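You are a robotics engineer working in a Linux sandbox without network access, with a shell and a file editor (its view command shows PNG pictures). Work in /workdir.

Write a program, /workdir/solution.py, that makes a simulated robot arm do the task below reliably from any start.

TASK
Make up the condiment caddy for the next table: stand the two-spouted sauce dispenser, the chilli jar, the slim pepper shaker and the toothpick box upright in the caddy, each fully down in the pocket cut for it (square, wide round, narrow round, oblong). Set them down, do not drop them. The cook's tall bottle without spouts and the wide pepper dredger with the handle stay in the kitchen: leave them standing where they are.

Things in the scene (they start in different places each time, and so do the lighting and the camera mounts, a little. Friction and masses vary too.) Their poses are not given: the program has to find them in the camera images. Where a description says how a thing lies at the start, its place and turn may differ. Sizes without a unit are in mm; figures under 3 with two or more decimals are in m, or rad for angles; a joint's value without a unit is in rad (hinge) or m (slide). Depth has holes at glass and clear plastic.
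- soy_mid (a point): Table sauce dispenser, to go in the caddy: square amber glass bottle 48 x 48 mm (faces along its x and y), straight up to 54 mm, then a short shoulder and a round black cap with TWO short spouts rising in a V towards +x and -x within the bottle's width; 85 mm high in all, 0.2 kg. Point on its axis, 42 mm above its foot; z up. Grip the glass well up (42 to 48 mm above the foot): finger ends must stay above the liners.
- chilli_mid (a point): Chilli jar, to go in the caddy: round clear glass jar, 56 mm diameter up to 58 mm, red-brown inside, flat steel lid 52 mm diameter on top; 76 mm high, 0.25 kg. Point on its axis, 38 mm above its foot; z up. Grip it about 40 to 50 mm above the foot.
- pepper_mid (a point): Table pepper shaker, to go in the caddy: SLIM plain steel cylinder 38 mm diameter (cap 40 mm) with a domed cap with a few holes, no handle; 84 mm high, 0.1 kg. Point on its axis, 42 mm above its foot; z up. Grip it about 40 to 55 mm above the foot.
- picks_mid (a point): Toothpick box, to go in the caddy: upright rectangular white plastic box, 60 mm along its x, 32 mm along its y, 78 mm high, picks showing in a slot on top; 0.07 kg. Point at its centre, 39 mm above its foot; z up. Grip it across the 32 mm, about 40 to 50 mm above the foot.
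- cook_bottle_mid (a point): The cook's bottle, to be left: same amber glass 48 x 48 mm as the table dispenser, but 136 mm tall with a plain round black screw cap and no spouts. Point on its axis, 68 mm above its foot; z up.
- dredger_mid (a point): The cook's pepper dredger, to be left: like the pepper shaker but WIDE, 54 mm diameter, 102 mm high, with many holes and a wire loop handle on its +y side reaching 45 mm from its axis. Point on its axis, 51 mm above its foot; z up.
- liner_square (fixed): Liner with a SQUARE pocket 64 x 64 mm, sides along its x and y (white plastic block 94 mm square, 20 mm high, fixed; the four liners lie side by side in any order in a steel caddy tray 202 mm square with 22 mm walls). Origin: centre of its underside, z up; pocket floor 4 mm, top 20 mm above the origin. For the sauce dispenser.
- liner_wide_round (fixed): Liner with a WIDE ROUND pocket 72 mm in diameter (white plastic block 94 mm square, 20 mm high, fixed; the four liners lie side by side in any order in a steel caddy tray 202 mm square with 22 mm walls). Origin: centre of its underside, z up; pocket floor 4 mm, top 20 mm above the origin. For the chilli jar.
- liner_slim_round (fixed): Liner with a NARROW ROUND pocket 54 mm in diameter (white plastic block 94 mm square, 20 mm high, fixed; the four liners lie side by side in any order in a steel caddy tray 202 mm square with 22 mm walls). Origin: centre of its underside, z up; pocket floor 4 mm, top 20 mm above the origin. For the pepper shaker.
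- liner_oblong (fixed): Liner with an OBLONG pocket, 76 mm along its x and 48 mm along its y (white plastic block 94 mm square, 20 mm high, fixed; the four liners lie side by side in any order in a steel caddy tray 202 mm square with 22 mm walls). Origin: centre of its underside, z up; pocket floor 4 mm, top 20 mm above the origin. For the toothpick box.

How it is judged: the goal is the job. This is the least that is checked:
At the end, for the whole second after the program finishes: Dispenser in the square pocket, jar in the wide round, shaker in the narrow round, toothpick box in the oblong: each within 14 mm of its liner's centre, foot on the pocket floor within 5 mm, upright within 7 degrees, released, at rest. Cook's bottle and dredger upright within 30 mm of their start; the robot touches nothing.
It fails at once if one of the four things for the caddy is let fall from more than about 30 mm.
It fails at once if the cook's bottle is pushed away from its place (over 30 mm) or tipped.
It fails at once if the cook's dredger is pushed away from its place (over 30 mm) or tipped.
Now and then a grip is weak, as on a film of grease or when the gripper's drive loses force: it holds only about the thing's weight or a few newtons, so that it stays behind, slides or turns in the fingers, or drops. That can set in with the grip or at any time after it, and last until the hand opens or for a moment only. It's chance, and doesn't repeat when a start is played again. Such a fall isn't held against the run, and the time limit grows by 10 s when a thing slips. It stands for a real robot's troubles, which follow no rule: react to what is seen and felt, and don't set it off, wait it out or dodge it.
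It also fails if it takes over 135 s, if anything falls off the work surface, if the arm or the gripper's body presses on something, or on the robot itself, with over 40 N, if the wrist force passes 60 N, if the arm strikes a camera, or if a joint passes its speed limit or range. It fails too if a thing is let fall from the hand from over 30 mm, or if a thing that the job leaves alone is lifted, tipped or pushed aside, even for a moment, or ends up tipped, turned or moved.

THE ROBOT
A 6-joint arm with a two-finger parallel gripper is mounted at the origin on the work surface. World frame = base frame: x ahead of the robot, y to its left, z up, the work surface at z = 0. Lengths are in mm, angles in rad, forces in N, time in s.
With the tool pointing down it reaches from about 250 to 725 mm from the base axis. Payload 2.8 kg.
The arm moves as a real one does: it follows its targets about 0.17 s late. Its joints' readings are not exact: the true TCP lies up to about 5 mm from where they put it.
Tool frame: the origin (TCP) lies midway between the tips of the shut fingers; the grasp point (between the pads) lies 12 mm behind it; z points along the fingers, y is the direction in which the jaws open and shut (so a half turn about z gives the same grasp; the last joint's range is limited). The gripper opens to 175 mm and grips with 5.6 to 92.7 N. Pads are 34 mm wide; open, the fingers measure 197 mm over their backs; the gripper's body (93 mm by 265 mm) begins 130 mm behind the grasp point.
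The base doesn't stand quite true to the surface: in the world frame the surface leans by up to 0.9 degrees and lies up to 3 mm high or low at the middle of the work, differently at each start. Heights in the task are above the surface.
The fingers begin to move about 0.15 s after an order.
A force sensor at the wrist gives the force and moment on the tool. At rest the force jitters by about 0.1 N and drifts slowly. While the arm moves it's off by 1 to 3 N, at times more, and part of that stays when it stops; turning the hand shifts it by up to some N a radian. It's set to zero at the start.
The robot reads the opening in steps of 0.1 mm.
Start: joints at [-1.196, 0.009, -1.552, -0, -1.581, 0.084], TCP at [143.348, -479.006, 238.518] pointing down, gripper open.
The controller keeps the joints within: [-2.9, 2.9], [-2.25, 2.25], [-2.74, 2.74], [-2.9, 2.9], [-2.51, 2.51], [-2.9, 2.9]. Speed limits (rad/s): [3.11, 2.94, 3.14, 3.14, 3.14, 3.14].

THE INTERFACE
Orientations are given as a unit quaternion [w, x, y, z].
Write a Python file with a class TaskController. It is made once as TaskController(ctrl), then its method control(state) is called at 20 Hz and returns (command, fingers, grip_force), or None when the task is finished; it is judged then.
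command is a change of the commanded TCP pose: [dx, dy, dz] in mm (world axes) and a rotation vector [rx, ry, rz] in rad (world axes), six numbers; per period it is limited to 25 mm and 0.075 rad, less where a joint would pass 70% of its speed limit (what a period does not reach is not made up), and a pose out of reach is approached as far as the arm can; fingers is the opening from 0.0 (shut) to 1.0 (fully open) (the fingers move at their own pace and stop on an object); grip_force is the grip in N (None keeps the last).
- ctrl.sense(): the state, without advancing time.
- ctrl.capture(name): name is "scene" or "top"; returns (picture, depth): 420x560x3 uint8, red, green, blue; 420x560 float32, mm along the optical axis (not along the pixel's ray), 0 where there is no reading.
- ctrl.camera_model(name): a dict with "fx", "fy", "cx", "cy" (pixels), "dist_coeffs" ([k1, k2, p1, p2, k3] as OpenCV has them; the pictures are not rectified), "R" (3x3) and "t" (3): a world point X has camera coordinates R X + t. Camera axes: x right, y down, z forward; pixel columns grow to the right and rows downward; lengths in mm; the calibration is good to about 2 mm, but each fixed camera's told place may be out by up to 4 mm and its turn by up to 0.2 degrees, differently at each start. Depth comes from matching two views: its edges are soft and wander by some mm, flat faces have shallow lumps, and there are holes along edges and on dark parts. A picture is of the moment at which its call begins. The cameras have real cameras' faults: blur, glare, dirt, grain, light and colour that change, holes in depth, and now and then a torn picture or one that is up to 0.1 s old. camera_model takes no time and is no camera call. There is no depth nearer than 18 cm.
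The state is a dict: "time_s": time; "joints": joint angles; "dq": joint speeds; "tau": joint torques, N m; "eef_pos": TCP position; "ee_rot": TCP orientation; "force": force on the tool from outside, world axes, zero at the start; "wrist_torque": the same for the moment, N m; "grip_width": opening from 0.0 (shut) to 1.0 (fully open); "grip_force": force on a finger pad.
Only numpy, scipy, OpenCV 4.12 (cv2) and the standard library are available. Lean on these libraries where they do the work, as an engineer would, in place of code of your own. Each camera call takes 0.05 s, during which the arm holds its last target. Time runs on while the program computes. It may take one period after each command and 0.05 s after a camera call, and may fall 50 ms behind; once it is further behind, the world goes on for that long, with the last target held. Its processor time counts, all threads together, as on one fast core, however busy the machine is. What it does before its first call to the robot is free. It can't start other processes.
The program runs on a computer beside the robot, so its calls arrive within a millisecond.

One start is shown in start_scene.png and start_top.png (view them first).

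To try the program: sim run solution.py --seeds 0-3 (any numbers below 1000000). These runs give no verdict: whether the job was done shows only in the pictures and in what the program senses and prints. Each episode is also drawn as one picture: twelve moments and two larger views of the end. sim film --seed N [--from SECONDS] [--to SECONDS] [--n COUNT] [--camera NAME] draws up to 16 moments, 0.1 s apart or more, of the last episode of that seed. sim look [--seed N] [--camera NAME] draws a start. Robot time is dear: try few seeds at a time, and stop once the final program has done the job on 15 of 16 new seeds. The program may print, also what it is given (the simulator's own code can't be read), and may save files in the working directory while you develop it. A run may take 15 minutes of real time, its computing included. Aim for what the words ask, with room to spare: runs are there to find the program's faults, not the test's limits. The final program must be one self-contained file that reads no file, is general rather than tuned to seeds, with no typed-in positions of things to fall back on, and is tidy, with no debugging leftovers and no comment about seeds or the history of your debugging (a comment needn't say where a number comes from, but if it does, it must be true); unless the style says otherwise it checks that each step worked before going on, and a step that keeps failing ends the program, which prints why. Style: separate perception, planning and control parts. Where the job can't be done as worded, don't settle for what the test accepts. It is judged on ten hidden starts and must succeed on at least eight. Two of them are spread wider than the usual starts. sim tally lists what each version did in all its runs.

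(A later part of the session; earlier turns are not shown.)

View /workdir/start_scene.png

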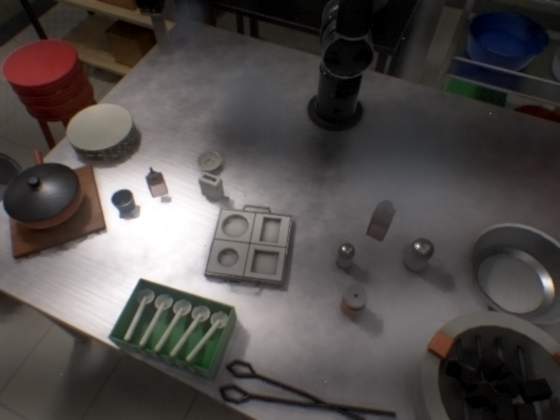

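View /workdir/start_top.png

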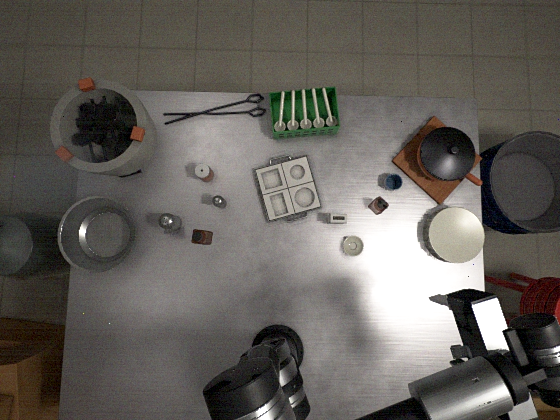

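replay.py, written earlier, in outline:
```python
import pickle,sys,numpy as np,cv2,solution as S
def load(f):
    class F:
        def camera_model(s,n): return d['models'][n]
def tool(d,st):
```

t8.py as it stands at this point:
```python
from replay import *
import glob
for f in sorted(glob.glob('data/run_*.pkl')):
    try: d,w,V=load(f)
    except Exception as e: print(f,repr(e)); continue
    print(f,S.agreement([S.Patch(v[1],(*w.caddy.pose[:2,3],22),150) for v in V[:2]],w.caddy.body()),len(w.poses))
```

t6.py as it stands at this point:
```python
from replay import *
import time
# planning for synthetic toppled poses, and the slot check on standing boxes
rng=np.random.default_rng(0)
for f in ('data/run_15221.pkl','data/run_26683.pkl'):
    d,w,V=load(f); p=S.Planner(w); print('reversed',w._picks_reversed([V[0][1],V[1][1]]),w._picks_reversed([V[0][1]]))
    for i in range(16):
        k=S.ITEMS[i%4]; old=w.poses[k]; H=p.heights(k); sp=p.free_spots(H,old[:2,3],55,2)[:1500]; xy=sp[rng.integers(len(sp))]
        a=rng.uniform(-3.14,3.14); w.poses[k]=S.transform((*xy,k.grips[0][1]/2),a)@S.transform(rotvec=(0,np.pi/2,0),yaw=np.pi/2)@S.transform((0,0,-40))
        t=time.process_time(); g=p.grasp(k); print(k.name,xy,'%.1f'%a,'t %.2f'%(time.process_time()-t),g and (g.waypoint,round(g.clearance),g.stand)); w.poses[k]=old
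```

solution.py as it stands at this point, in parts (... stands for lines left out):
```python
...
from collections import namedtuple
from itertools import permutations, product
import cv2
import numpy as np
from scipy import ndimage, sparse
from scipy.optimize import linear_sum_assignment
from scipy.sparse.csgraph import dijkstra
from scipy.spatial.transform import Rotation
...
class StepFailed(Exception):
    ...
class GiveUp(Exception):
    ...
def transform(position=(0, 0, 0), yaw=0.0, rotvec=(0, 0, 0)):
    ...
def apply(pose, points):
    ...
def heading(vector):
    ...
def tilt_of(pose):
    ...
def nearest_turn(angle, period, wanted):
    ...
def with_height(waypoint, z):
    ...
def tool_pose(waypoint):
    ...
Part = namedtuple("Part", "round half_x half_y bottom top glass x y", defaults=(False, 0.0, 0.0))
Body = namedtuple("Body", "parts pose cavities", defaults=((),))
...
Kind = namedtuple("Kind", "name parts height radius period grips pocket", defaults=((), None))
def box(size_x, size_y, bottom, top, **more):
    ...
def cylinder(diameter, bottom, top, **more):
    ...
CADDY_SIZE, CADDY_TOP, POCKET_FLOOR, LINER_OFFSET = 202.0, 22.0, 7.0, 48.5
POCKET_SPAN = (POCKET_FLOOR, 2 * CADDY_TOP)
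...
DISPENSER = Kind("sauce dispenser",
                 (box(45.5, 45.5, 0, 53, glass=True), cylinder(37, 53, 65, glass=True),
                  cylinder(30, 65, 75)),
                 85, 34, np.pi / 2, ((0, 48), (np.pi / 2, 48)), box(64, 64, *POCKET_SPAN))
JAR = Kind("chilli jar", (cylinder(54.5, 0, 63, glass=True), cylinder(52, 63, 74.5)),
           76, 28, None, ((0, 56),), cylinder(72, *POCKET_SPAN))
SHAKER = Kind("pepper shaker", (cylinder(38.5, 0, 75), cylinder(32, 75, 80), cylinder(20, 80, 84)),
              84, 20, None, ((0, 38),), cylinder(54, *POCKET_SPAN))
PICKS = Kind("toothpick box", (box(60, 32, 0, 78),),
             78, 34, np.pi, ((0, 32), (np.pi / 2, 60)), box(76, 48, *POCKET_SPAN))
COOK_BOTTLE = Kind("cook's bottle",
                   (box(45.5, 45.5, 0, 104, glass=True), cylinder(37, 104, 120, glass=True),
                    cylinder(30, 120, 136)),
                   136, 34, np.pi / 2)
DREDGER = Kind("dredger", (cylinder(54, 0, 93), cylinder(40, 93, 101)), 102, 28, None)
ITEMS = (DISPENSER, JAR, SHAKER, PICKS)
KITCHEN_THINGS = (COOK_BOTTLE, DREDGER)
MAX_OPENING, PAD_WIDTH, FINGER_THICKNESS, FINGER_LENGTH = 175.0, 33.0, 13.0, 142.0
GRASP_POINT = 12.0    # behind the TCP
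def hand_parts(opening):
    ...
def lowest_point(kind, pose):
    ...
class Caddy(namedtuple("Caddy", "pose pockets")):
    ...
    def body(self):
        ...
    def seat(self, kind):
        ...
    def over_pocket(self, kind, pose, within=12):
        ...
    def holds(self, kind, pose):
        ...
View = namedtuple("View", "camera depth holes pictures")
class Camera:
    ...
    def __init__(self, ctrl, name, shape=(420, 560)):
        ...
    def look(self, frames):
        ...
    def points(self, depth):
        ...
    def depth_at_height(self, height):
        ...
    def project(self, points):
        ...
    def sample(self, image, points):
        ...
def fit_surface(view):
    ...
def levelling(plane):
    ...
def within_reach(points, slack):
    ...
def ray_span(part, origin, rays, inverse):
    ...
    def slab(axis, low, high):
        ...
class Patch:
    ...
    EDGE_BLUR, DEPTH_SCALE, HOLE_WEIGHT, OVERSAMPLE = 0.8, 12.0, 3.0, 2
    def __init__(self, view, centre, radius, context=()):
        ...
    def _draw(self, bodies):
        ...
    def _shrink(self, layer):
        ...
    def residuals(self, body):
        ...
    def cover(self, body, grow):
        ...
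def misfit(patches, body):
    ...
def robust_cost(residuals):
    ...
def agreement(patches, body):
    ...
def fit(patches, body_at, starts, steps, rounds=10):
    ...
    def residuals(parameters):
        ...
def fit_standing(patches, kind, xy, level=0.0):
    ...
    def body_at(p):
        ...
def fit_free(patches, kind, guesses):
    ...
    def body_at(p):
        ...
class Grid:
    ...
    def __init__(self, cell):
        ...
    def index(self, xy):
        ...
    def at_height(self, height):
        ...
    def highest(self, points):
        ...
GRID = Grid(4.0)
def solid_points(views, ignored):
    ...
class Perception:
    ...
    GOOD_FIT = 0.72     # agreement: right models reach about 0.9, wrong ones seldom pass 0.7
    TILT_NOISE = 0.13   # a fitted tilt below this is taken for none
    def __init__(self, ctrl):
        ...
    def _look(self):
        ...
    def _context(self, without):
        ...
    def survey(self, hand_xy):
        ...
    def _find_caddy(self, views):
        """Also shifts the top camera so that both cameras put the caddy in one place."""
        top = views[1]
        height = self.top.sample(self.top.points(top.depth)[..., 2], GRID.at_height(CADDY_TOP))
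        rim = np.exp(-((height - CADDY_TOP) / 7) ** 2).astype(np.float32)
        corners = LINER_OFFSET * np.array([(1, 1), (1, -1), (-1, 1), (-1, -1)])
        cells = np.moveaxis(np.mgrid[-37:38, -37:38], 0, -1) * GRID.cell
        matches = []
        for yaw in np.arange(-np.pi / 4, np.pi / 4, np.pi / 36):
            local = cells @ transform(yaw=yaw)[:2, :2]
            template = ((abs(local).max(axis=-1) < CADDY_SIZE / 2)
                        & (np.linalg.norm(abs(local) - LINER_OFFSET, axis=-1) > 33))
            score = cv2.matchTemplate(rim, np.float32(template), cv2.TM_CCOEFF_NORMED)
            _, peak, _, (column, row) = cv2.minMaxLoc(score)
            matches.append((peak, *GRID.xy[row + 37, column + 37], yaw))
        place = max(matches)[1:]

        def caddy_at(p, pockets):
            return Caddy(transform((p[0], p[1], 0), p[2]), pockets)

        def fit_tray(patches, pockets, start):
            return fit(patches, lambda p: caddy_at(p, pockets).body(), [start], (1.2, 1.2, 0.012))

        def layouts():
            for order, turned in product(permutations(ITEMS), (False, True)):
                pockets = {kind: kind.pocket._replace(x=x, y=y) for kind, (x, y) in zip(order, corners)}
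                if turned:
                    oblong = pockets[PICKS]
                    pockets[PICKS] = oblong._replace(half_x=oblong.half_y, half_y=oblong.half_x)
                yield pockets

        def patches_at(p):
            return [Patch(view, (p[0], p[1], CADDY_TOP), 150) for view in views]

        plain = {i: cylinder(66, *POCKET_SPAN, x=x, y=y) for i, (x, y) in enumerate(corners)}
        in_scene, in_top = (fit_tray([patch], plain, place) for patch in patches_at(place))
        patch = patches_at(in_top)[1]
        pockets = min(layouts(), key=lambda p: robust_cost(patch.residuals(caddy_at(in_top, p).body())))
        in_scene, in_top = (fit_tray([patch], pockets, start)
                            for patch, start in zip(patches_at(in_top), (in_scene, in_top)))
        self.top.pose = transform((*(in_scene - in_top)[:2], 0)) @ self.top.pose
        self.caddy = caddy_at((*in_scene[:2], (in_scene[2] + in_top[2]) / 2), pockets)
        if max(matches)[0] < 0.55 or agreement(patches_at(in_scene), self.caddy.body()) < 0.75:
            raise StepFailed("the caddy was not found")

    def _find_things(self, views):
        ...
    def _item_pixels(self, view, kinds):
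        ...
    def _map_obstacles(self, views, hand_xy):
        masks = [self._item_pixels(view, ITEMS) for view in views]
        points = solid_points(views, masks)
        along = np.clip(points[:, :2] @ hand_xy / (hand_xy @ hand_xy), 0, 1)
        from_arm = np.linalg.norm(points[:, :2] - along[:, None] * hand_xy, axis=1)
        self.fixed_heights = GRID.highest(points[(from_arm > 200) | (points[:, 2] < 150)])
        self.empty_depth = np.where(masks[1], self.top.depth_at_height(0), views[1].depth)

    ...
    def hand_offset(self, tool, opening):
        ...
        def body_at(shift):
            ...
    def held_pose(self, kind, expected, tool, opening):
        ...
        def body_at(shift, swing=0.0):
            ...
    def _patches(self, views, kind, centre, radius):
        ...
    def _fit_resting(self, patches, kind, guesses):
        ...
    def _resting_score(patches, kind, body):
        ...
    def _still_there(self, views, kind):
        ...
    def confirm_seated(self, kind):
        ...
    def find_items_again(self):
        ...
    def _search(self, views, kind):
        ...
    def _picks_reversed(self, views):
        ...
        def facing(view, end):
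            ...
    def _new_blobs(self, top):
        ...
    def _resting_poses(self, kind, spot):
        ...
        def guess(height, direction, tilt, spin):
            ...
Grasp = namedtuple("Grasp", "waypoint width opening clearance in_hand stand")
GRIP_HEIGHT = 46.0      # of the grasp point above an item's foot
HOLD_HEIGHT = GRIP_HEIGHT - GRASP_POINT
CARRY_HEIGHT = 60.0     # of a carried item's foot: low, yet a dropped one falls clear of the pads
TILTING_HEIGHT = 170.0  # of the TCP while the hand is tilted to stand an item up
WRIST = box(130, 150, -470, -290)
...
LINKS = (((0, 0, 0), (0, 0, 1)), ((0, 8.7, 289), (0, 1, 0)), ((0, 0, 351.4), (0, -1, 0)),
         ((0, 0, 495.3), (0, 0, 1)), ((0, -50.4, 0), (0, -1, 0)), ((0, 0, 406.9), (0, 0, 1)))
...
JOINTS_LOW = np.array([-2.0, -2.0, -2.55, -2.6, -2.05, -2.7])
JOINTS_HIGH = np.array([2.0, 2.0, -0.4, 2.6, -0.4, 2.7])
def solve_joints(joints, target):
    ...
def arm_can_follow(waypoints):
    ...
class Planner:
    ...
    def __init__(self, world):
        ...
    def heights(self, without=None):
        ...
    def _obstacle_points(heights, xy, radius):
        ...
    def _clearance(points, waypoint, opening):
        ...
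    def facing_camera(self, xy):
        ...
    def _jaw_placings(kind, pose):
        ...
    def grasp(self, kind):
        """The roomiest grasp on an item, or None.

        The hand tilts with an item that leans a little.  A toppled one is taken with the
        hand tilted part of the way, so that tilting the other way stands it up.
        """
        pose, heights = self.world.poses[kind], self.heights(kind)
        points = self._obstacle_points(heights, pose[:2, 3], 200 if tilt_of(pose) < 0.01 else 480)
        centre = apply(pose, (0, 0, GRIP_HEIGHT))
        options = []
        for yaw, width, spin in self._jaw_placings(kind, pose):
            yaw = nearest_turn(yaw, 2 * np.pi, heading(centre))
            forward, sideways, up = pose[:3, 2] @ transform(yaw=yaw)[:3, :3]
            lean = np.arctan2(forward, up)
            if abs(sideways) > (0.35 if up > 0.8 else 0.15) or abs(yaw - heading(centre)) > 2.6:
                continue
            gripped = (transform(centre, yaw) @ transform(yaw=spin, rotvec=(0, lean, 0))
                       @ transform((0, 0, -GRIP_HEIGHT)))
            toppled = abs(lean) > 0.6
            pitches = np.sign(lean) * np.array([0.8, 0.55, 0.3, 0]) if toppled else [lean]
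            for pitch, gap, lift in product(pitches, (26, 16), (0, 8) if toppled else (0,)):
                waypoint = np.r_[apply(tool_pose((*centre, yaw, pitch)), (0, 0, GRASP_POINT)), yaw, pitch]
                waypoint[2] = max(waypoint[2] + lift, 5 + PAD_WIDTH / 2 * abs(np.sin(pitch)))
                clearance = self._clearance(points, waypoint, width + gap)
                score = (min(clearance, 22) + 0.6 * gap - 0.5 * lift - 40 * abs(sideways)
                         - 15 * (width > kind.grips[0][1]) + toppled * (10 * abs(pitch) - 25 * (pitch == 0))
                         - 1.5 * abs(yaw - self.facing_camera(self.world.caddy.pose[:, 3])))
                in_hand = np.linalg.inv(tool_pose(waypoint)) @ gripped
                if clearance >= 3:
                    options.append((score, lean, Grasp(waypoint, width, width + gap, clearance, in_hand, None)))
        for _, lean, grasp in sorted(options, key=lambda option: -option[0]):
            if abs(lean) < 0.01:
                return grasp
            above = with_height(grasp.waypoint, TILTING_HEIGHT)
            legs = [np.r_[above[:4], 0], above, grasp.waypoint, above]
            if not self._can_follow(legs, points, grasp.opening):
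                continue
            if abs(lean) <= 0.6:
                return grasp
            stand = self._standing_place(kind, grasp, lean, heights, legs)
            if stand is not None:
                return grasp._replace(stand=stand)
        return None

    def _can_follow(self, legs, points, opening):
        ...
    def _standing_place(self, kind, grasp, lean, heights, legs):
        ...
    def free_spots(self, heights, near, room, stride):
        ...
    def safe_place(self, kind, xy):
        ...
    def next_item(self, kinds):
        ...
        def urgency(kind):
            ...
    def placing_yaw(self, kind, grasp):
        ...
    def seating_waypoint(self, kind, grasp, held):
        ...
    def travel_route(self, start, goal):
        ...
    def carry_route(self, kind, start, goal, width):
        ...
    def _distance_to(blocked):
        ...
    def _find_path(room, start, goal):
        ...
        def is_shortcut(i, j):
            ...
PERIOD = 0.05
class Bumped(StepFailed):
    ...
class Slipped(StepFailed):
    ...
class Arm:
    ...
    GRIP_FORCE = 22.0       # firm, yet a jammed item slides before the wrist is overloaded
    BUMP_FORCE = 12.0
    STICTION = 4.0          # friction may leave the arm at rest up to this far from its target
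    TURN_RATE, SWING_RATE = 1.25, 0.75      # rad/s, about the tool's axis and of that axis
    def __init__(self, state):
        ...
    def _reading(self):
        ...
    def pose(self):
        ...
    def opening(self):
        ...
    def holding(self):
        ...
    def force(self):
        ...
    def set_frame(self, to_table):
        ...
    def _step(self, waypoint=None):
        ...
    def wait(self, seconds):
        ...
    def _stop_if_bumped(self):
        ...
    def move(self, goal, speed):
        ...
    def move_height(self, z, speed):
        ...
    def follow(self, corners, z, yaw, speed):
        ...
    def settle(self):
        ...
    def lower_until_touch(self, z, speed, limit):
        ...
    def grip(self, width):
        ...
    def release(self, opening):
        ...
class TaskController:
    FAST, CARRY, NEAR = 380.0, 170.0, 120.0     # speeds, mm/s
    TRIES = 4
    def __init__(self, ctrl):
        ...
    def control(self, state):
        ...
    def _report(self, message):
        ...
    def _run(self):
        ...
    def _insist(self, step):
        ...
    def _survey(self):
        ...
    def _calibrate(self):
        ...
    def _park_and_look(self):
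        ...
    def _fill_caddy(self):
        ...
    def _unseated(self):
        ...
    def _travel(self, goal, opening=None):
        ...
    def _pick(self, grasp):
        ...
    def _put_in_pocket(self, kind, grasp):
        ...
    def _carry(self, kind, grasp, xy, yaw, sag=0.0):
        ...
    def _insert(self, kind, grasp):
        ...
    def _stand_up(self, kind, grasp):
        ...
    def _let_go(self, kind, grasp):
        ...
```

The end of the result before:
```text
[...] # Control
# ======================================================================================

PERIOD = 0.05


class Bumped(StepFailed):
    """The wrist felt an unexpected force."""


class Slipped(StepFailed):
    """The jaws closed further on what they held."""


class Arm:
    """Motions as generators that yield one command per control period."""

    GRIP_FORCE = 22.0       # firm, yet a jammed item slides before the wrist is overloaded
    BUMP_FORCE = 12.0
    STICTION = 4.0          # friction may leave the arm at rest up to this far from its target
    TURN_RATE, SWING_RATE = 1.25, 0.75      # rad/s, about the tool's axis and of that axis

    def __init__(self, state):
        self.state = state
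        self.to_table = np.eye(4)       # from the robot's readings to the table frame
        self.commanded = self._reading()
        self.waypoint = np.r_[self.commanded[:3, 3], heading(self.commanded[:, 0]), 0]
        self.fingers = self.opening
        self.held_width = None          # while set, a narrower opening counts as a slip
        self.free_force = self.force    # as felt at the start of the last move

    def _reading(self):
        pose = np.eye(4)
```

```bash
cd /workdir; python3 - <<'E'
s=open('solution.py').read()
def rep(a,b):
    global s
    assert s.count(a)==1,a
    s=s.replace(a,b)
rep('''        self.empty_depth = np.where(masks[1]''','''        if DREDGER in self.poses:
            # Its wire handle is so thin that depth shows it too low.
            near = np.linalg.norm(GRID.xy - self.poses[DREDGER][:2, 3], axis=-1) < 50
            self.fixed_heights[near & ndimage.binary_dilation(self.fixed_heights > 25)] = DREDGER.height
        self.empty_depth = np.where(masks[1]''')
i=s.index("        def patches_at(p):"); j=s.index("        self.top.pose = transform((*(in_scene")
rep(s[i:j],'''        def patches_at(p):
            return [Patch(view, (p[0], p[1], CADDY_TOP), 150) for view in views]

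        plain = {i: cylinder(66, *POCKET_SPAN, x=x, y=y) for i, (x, y) in enumerate(corners)}
        rough = [(patch, fit_tray([patch], plain, place)) for patch in patches_at(place)]
        pockets = min(layouts(), key=lambda layout: sum(
            robust_cost(patch.residuals(caddy_at(p, layout).body())) for patch, p in rough))
        in_scene, in_top = (fit_tray([patch], pockets, p) for patch, p in rough)
''')
rep("- 15 * (width > kind.grips[0][1])","- 20 * (width > kind.grips[0][1])")
open('solution.py','w').write(s)
E
cat > t10.py <<'E'
from replay import *
import glob,builtins
def mymin(it,**k):
    if 'key' in k and getattr(it,'__name__','')=='layouts':
        L=list(it); c=sorted((k['key'](x),i) for i,x in enumerate(L)); print('layout margin %.0f'%(c[1][0]-c[0][0]),end=' '); return L[c[0][1]]
    return builtins.min(it,**k)
S.min=lambda *a,**k: mymin(a[0],**k) if len(a)==1 else builtins.min(*a,**k)
for f in sorted(glob.glob('data/run_*.pkl')):
    d,w,V=load(f); p=S.Planner(w); r=[]
    for k in S.ITEMS:
        g=p.grasp(k); c=p.carry_route(k,g.waypoint,w.caddy.seat(k)[:,3],g.width); r.append((g.width,g.opening-g.width,round(g.clearance),int(c[0]),len(c[1])))
    print(f,len(w.poses),r)
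E
OMP_NUM_THREADS=1 python3 t10.py
```

```text
layout margin 125 data/run_12318.pkl 6 [(48, 26, 30, 60, 3), (56, 26, 24, 60, 4), (38, 26, 30, 60, 3), (32, 26, 30, 60, 1)]
layout margin 147 data/run_12838.pkl 6 [(48, 26, 30, 60, 1), (56, 26, 30, 60, 1), (38, 26, 24, 60, 4), (32, 26, 30, 60, 1)]
layout margin 120 data/run_13870.pkl 6 [(48, 26, 30, 60, 1), (56, 26, 30, 60, 1), (38, 26, 30, 60, 1), (32, 26, 30, 60, 3)]
layout margin 133 data/run_15221.pkl 6 [(48, 26, 30, 60, 2), (56, 26, 25, 60, 1), (38, 26, 30, 60, 1), (32, 26, 26, 60, 2)]
layout margin 135 data/run_15902.pkl 6 [(48, 26, 30, 60, 4), (56, 26, 23, 60, 5), (38, 26, 23, 60, 4), (60, 26, 30, 60, 2)]
layout margin 108 data/run_17829.pkl 6 [(48, 26, 30, 60, 1), (56, 26, 24, 60, 1), (38, 26, 30, 60, 1), (32, 26, 18, 60, 1)]
layout margin 142 data/run_19233.pkl 6 [(48, 26, 30, 60, 1), (56, 26, 30, 60, 4), (38, 26, 23, 60, 3), (32, 26, 30, 60, 1)]
layout margin 131 data/run_26683.pkl 6 [(48, 26, 6, 60, 4), (56, 26, 26, 60, 5), (38, 26, 30, 60, 1), (32, 26, 30, 60, 2)]
layout margin 134 data/run_27489.pkl 6 [(48, 26, 30, 60, 1), (56, 26, 30, 60, 2), (38, 26, 30, 60, 1), (32, 26, 30, 60, 1)]
layout margin 141 data/run_3162.pkl 6 [(48, 26, 30, 60, 2), (56, 26, 30, 60, 1), (38, 26, 25, 60, 4), (32, 26, 30, 60, 1)]
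layout margin 109 data/run_34563.pkl 6 [(48, 26, 30, 60, 2), (56, 26, 25, 60, 1), (38, 26, 30, 60, 1), (32, 26, 30, 60, 3)]
layout margin 146 data/run_3497.pkl 6 [(48, 26, 30, 105, 1), (56, 26, 30, 60, 1), (38, 26, 27, 60, 3), (32, 26, 11, 60, 2)]
layout margin 109 data/run_5371.pkl 6 [(48, 26, 30, 105, 1), (56, 26, 30, 60, 2), (38, 26, 23, 60, 1), (32, 26, 9, 60, 1)]
layout margin 139 data/run_921.pkl 6 [(48, 26, 30, 60, 3), (56, 26, 30, 60, 2), (38, 26, 13, 60, 6), (32, 26, 28, 60, 3)]
layout margin 116 data/run_9531.pkl 6 [(48, 26, 27, 105, 1), (56, 26, 23, 60, 1), (38, 26, 30, 60, 3), (32, 26, 30, 60, 1)]
```

```bash
cd /workdir; python3 - <<'E'
s=open('solution.py').read()
i=s.index("                score = (min(clearance, 22)"); j=s.index("        for _, lean, grasp in sorted")
s=s[:i]+'''                if clearance < 3:
                    continue
                # Room outside the fingers is weighed against room between them.
                cost = (150 / clearance + 150 / (gap / 2) + 0.5 * lift + 40 * abs(sideways)
                        + 20 * (width > kind.grips[0][1]) + toppled * (25 * (pitch == 0) - 10 * abs(pitch))
                        + 1.2 * abs(yaw - self.facing_camera(self.world.caddy.pose[:, 3])))
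                in_hand = np.linalg.inv(tool_pose(waypoint)) @ gripped
                options.append((cost, lean, Grasp(waypoint, width, width + gap, clearance, in_hand, None)))
'''+s[j:]
s=s.replace("key=lambda option: -option[0]","key=lambda option: option[0]").replace("product(pitches, (26, 16),","product(pitches, (26, 20, 16),")
open('solution.py','w').write(s)
E
OMP_NUM_THREADS=1 python3 t10.py | cut -c18-; sed -i "s/'data\/run_15221.pkl','data\/run_26683.pkl'/'data\/run_26683.pkl',/" t6.py; OMP_NUM_THREADS=1 python3 t6.py | grep -c None; sim run solution.py --seeds 100-107
```

```text
 data/run_12318.pkl 6 [(48, 26, 30, 60, 3), (56, 26, 30, 60, 4), (38, 26, 30, 60, 3), (32, 26, 30, 60, 1)]
 data/run_12838.pkl 6 [(48, 26, 30, 60, 1), (56, 26, 30, 60, 1), (38, 26, 30, 60, 4), (32, 26, 30, 60, 1)]
 data/run_13870.pkl 6 [(48, 26, 30, 60, 1), (56, 26, 30, 60, 1), (38, 26, 30, 60, 1), (32, 26, 30, 60, 3)]
 data/run_15221.pkl 6 [(48, 26, 30, 60, 2), (56, 26, 30, 60, 1), (38, 26, 30, 60, 1), (32, 26, 26, 60, 2)]
 data/run_15902.pkl 6 [(48, 26, 30, 60, 4), (56, 26, 30, 60, 5), (38, 26, 23, 60, 4), (60, 26, 30, 60, 2)]
 data/run_17829.pkl 6 [(48, 26, 30, 60, 1), (56, 26, 29, 60, 1), (38, 26, 30, 60, 1), (32, 26, 18, 60, 1)]
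 data/run_19233.pkl 6 [(48, 26, 30, 60, 1), (56, 26, 30, 60, 4), (38, 26, 30, 60, 3), (32, 26, 30, 60, 1)]
 data/run_26683.pkl 6 [(48, 20, 9, 60, 4), (56, 26, 26, 60, 5), (38, 26, 30, 60, 1), (32, 26, 30, 60, 2)]
 data/run_27489.pkl 6 [(48, 26, 30, 60, 1), (56, 26, 30, 60, 2), (38, 26, 30, 60, 1), (32, 26, 30, 60, 1)]
 data/run_3162.pkl 6 [(48, 26, 30, 60, 2), (56, 26, 30, 60, 1), (38, 26, 30, 60, 4), (32, 26, 30, 60, 1)]
 data/run_34563.pkl 6 [(48, 26, 30, 60, 2), (56, 26, 30, 60, 1), (38, 26, 30, 60, 1), (32, 26, 30, 60, 3)]
 data/run_3497.pkl 6 [(48, 26, 30, 105, 1), (56, 26, 30, 60, 1), (38, 26, 27, 60, 3), (32, 26, 11, 60, 2)]
 data/run_5371.pkl 6 [(48, 26, 30, 105, 1), (56, 26, 30, 60, 2), (38, 26, 28, 60, 1), (32, 20, 12, 60, 1)]
 data/run_921.pkl 6 [(48, 26, 30, 60, 3), (56, 26, 30, 60, 2), (38, 26, 13, 60, 6), (32, 26, 28, 60, 3)]
 data/run_9531.pkl 6 [(48, 26, 27, 105, 1), (56, 26, 30, 60, 1), (38, 26, 30, 60, 3), (32, 26, 30, 60, 1)]
0
seed 100: ran (78.61 s, 3.56 s of it while the program computed)
  peaks (forces smoothed over 0.04 s; joint_speed as a share of its limit): {'wrist_N': 11.62, 'joint_speed': 0.55}
  printed:
    [ 21.8 s] pepper shaker: in its pocket
    [ 33.9 s] toothpick box: in its pocket
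    [ 47.4 s] sauce dispenser: in its pocket
    [ 52.8 s] chilli jar: it slipped in the fingers
    [ 73.2 s] chilli jar: in its pocket
    [ 76.2 s] done: all four items are seen seated in their pockets
seed 101: ran (65.48 s, 2.88 s of it while the program computed)
  peaks (forces smoothed over 0.04 s; joint_speed as a share of its limit): {'wrist_N': 13.12, 'joint_speed': 0.32}
  printed:
    [ 21.9 s] chilli jar: in its pocket
    [ 35.4 s] pepper shaker: in its pocket
    [ 47.2 s] sauce dispenser: in its pocket
    [ 60.0 s] toothpick box: in its pocket
    [ 63.1 s] done: all four items are seen seated in their pockets
seed 102: ran (69.06 s, 2.91 s of it while the program computed)
  peaks (forces smoothed over 0.04 s; joint_speed as a share of its limit): {'wrist_N': 8.33, 'joint_speed': 0.51}
  printed:
    [ 21.1 s] pepper shaker: in its pocket
    [ 33.0 s] toothpick box: in its pocket
    [ 46.5 s] chilli jar: in its pocket
    [ 63.6 s] sauce dispenser: in its pocket
    [ 66.8 s] done: all four items are seen seated in their pockets
seed 103: ran (67.6 s, 2.85 s of it while the program computed)
  peaks (forces smoothed over 0.04 s; joint_speed as a share of its limit): {'wrist_N': 9.6, 'joint_speed': 0.38}
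  printed:
    [ 21.7 s] toothpick box: in its pocket
    [ 35.5 s] chilli jar: in its pocket
    [ 47.8 s] pepper shaker: in its pocket
    [ 62.6 s] sauce dispenser: in its pocket
    [ 65.3 s] done: all four items are seen seated in their pockets
seed 104: ran (85.68 s, 3.08 s of it while the program computed)
  peaks (forces smoothed over 0.04 s; joint_speed as a share of its limit): {'wrist_N': 10.27, 'joint_speed': 0.54}
  printed:
    [ 12.4 s] sauce dispenser: it slipped in the fingers
    [ 33.0 s] sauce dispenser: in its pocket
    [ 46.8 s] pepper shaker: in its pocket
    [ 62.3 s] toothpick box: in its pocket
    [ 80.2 s] chilli jar: in its pocket
    [ 83.3 s] done: all four items are seen seated in their pockets
seed 105: ran (68.87 s, 2.72 s of it while the program computed)
  peaks (forces smoothed over 0.04 s; joint_speed as a share of its limit): {'wrist_N': 8.43, 'joint_speed': 0.56}
  printed:
    [ 20.8 s] sauce dispenser: in its pocket
    [ 35.8 s] pepper shaker: in its pocket
    [ 48.6 s] toothpick box: in its pocket
    [ 63.5 s] chilli jar: in its pocket
    [ 66.6 s] done: all four items are seen seated in their pockets
seed 106: ran (73.31 s, 3.21 s of it while the program computed)
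  peaks (forces smoothed over 0.04 s; joint_speed as a share of its limit): {'wrist_N': 10.64, 'joint_speed': 0.54}
  printed:
    [ 21.2 s] pepper shaker: in its pocket
    [ 37.9 s] chilli jar: in its pocket
    [ 53.4 s] toothpick box: in its pocket
    [ 68.2 s] sauce dispenser: in its pocket
    [ 71.0 s] done: all four items are seen seated in their pockets
seed 107: ran (68.17 s, 3.92 s of it while the program computed)
  peaks (forces smoothed over 0.04 s; joint_speed as a share of its limit): {'wrist_N': 11.89, 'joint_speed': 0.56}
  printed:
    [ 20.8 s] chilli jar: in its pocket
    [ 33.6 s] toothpick box: in its pocket
    [ 48.2 s] sauce dispenser: in its pocket
    [ 62.9 s] pepper shaker: in its pocket
    [ 65.9 s] done: all four items are seen seated in their pockets
seed 100 drawn, picture: /workdir/pics/film_46_100.png
seed 101 drawn, picture: /workdir/pics/film_46_101.png
seed 102 drawn, picture: /workdir/pics/film_46_102.png
seed 103 drawn, picture: /workdir/pics/film_46_103.png
seed 104 drawn, picture: /workdir/pics/film_46_104.png
seed 105 drawn, picture: /workdir/pics/film_46_105.png
seed 106 drawn, picture: /workdir/pics/film_46_106.png
seed 107 drawn, picture: /workdir/pics/film_46_107.png
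8 run
```

```bash
cd /workdir; sim run solution.py --seeds 108-115 | grep -v -E "in its pocket|drawn|printed"; python3 - <<'E'
import cv2,glob,numpy as np
T=[]
for s in range(100,116):
    im=cv2.imread(glob.glob('pics/film_*_%d.png'%s)[0])
    end=im[675+110:675+370,600+120:600+520]; st=cv2.resize(im[55:185,60:260],(400,260),interpolation=cv2.INTER_CUBIC)
    t=cv2.resize(np.hstack([st,end]),None,fx=1.25,fy=1.25,interpolation=cv2.INTER_CUBIC); t=cv2.convertScaleAbs(t,alpha=1.2)
    cv2.putText(t,str(s),(5,20),0,.7,(0,255,255),2); T.append(t)
for n in (0,1): cv2.imwrite('pics/end%d.png'%n,np.vstack([np.hstack(T[8*n+i:8*n+i+2]) for i in range(0,8,2)]))
E
```

View /workdir/pics/end0.png

View /workdir/pics/end1.png

```text
seed 108: ran (69.0 s, 3.3 s of it while the program computed)
  peaks (forces smoothed over 0.04 s; joint_speed as a share of its limit): {'wrist_N': 10.55, 'joint_speed': 0.36}
    [ 66.6 s] done: all four items are seen seated in their pockets
seed 109: ran (70.37 s, 3.37 s of it while the program computed)
  peaks (forces smoothed over 0.04 s; joint_speed as a share of its limit): {'wrist_N': 10.43, 'joint_speed': 0.35}
    [ 68.0 s] done: all four items are seen seated in their pockets
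seed 110: ran (70.46 s, 3.86 s of it while the program computed)
  peaks (forces smoothed over 0.04 s; joint_speed as a share of its limit): {'wrist_N': 11.43, 'joint_speed': 0.36}
    [ 68.2 s] done: all four items are seen seated in their pockets
seed 111: ran (63.45 s, 2.45 s of it while the program computed)
  peaks (forces smoothed over 0.04 s; joint_speed as a share of its limit): {'wrist_N': 9.41, 'joint_speed': 0.35}
    [ 61.2 s] done: all four items are seen seated in their pockets
seed 112: ran (69.59 s, 2.54 s of it while the program computed)
  peaks (forces smoothed over 0.04 s; joint_speed as a share of its limit): {'wrist_N': 9.57, 'joint_speed': 0.5}
    [ 67.3 s] done: all four items are seen seated in their pockets
seed 113: ran (72.45 s, 3.8 s of it while the program computed)
  peaks (forces smoothed over 0.04 s; joint_speed as a share of its limit): {'wrist_N': 10.24, 'joint_speed': 0.55}
    [ 70.2 s] done: all four items are seen seated in their pockets
seed 114: ran (81.56 s, 4.01 s of it while the program computed)
  peaks (forces smoothed over 0.04 s; joint_speed as a share of its limit): {'wrist_N': 10.85, 'joint_speed': 0.37}
    [ 41.1 s] toothpick box: it slipped in the fingers
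    [ 79.3 s] done: all four items are seen seated in their pockets
seed 115: ran (62.68 s, 2.78 s of it while the program computed)
  peaks (forces smoothed over 0.04 s; joint_speed as a share of its limit): {'wrist_N': 11.75, 'joint_speed': 0.42}
    [ 60.3 s] done: all four items are seen seated in their pockets
8 run
```

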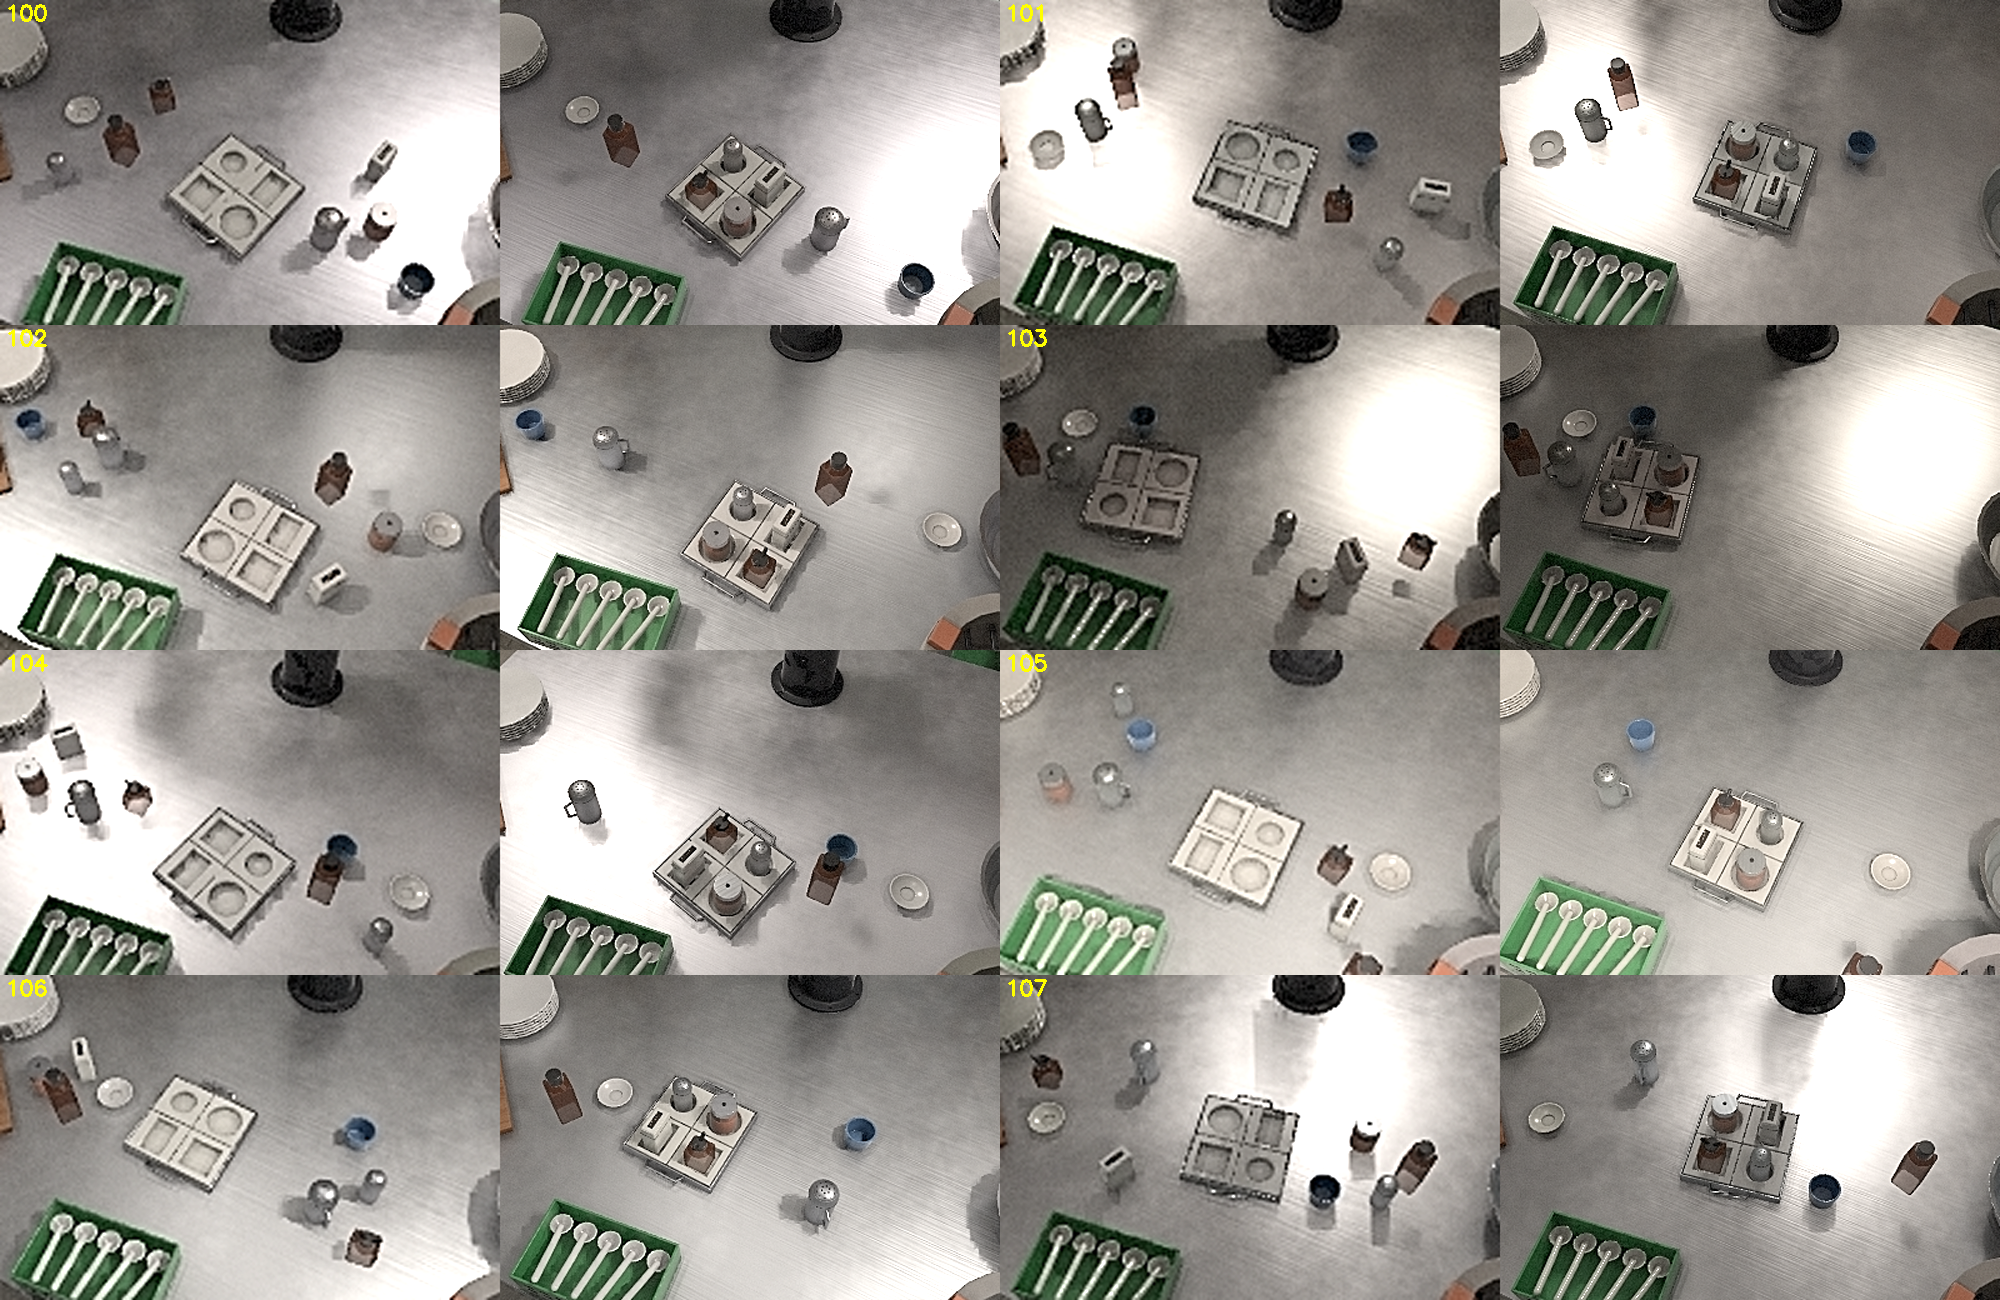

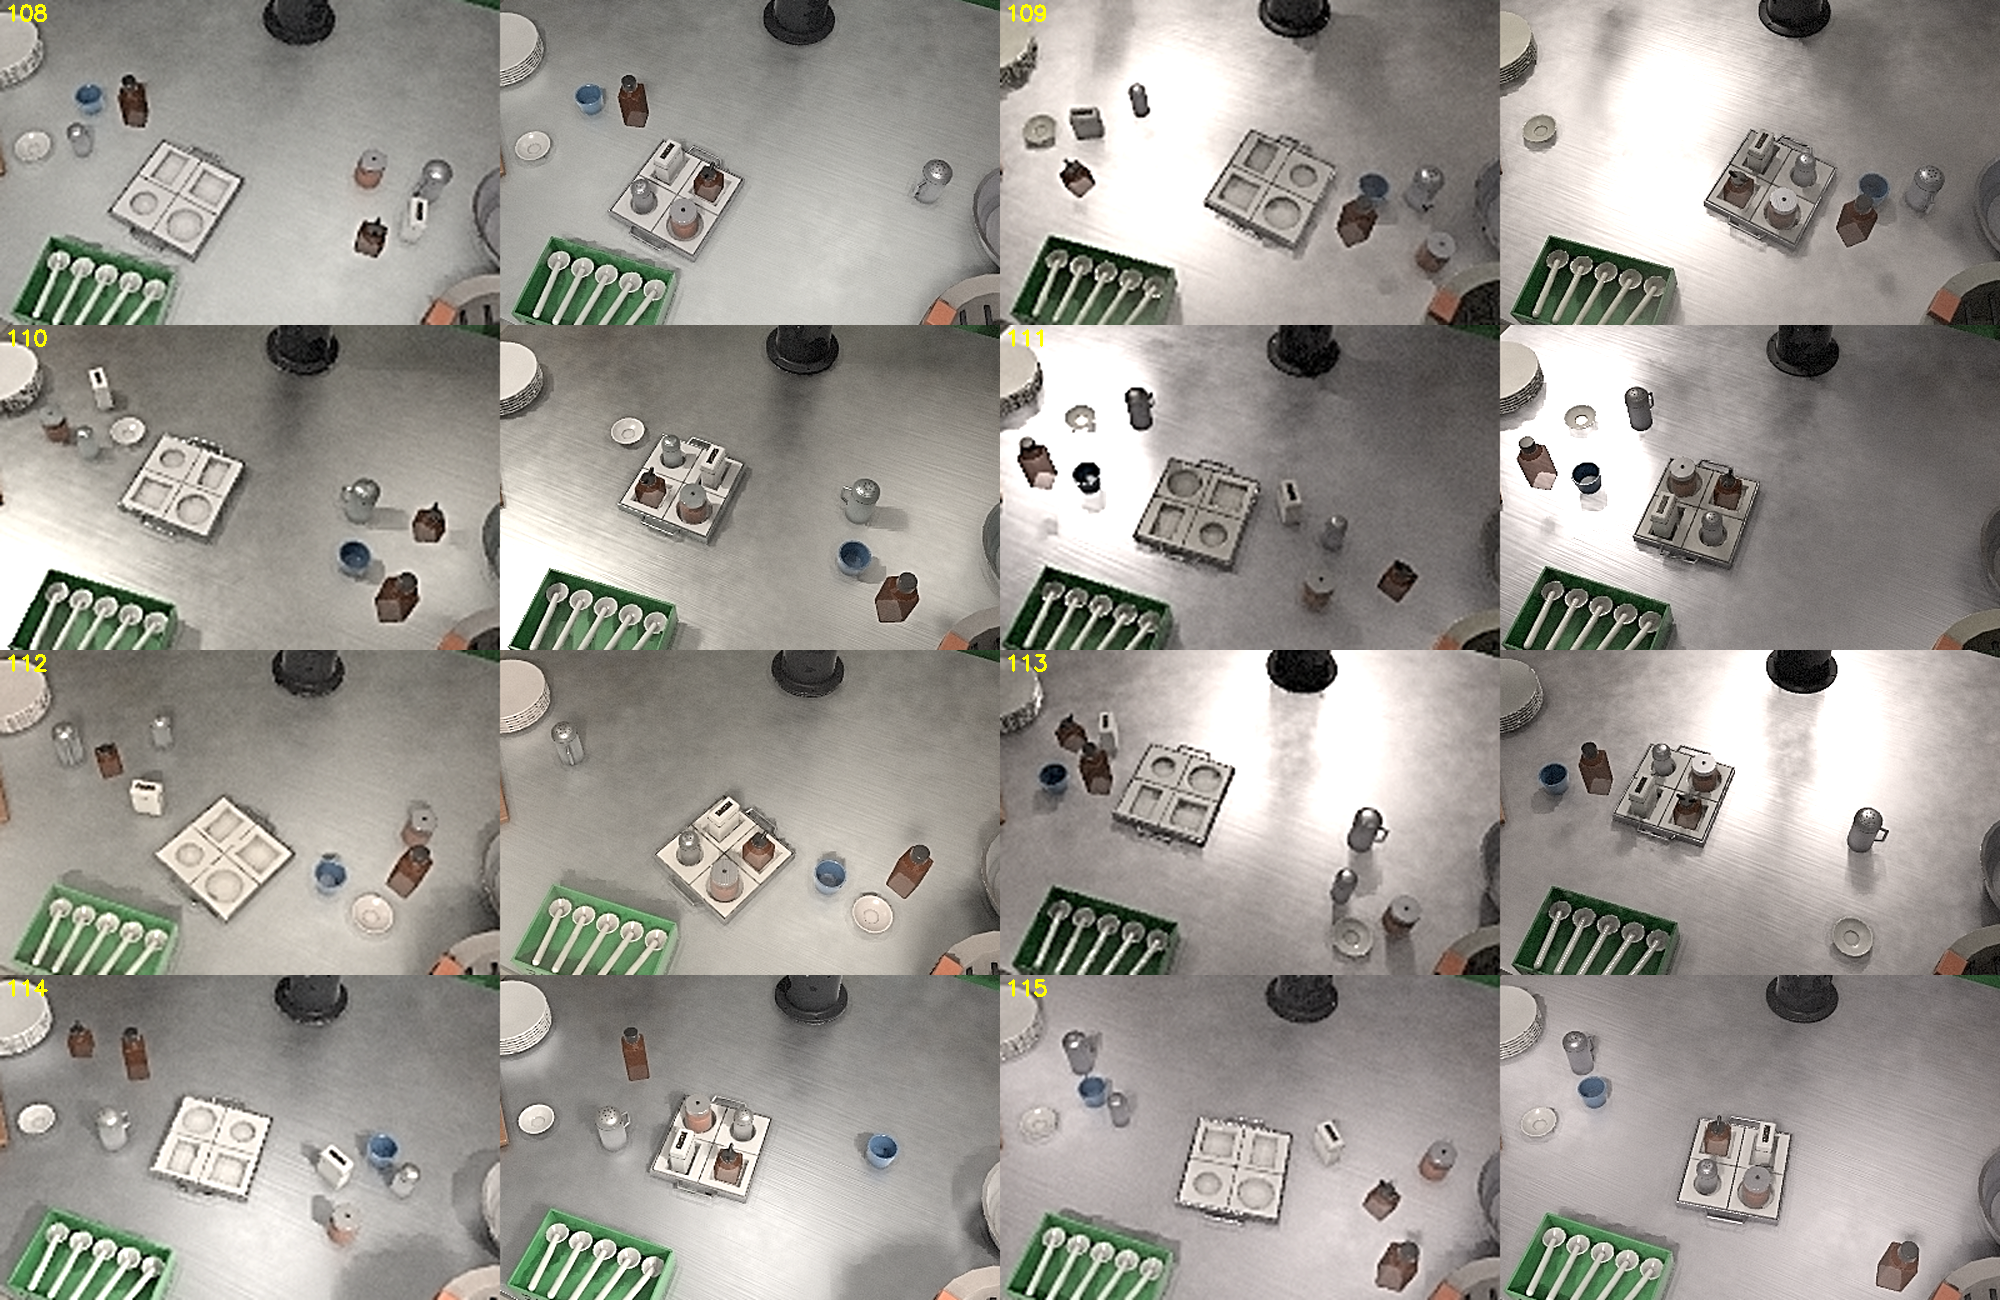

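```bash
cd /workdir; sim tally | tail -30; grep -n -i -E "seed|debug|pickle|open\(|TODO" solution.py; mkdir -p dev; for f in *.py; do [ $f != solution.py ] && mv $f dev/; done; mv data dev/; rm -rf __pycache__; ls; wc -l solution.py
```

```text
version 1, grab.py: 4 runs, on seeds 0-3; peak wrist force 0 N, highest fall 0 mm, largest shift of a thing to be left alone 0 mm
version 2, ex1.py: 1 runs, on seeds 1; peak wrist force 1 N, highest fall 0 mm, largest shift of a thing to be left alone 0 mm
version 3, dev.py: 2 runs, on seeds 0-1; peak wrist force 11 N, highest fall 0 mm, largest shift of a thing to be left alone 0 mm
version 4, dev.py: 3 runs, on seeds 0-2; peak wrist force 15 N, highest fall 0 mm, largest shift of a thing to be left alone 0 mm
version 5, dev.py: 6 runs, on seeds 2-7; peak wrist force 14 N, highest fall 0 mm, largest shift of a thing to be left alone 0 mm
version 6, dev.py: 1 runs, on seeds 7; peak wrist force 2 N, highest fall 0 mm, largest shift of a thing to be left alone 0 mm
version 7, dev.py: 4 runs, on seeds 0-3; peak wrist force 28 N, highest fall 0 mm, largest shift of a thing to be left alone 0 mm
version 8, dev.py: 3 runs, on seeds 0-2; peak wrist force 60 N, highest fall 2 mm, largest shift of a thing to be left alone 0 mm
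version 9, dev.py: 8 runs, on seeds 7-14; peak wrist force 15 N, highest fall 0 mm, largest shift of a thing to be left alone 0 mm
version 10, dev.py: 6 runs, on seeds 0-5; peak wrist force 24 N, highest fall 17 mm, largest shift of a thing to be left alone 0 mm
version 11, solution.py as it stands: 16 runs, on seeds 100-115; peak wrist force 13 N, highest fall 0 mm, largest shift of a thing to be left alone 0 mm
dev
pics
solution.py
start_scene.png
start_top.png
1340 solution.py
```

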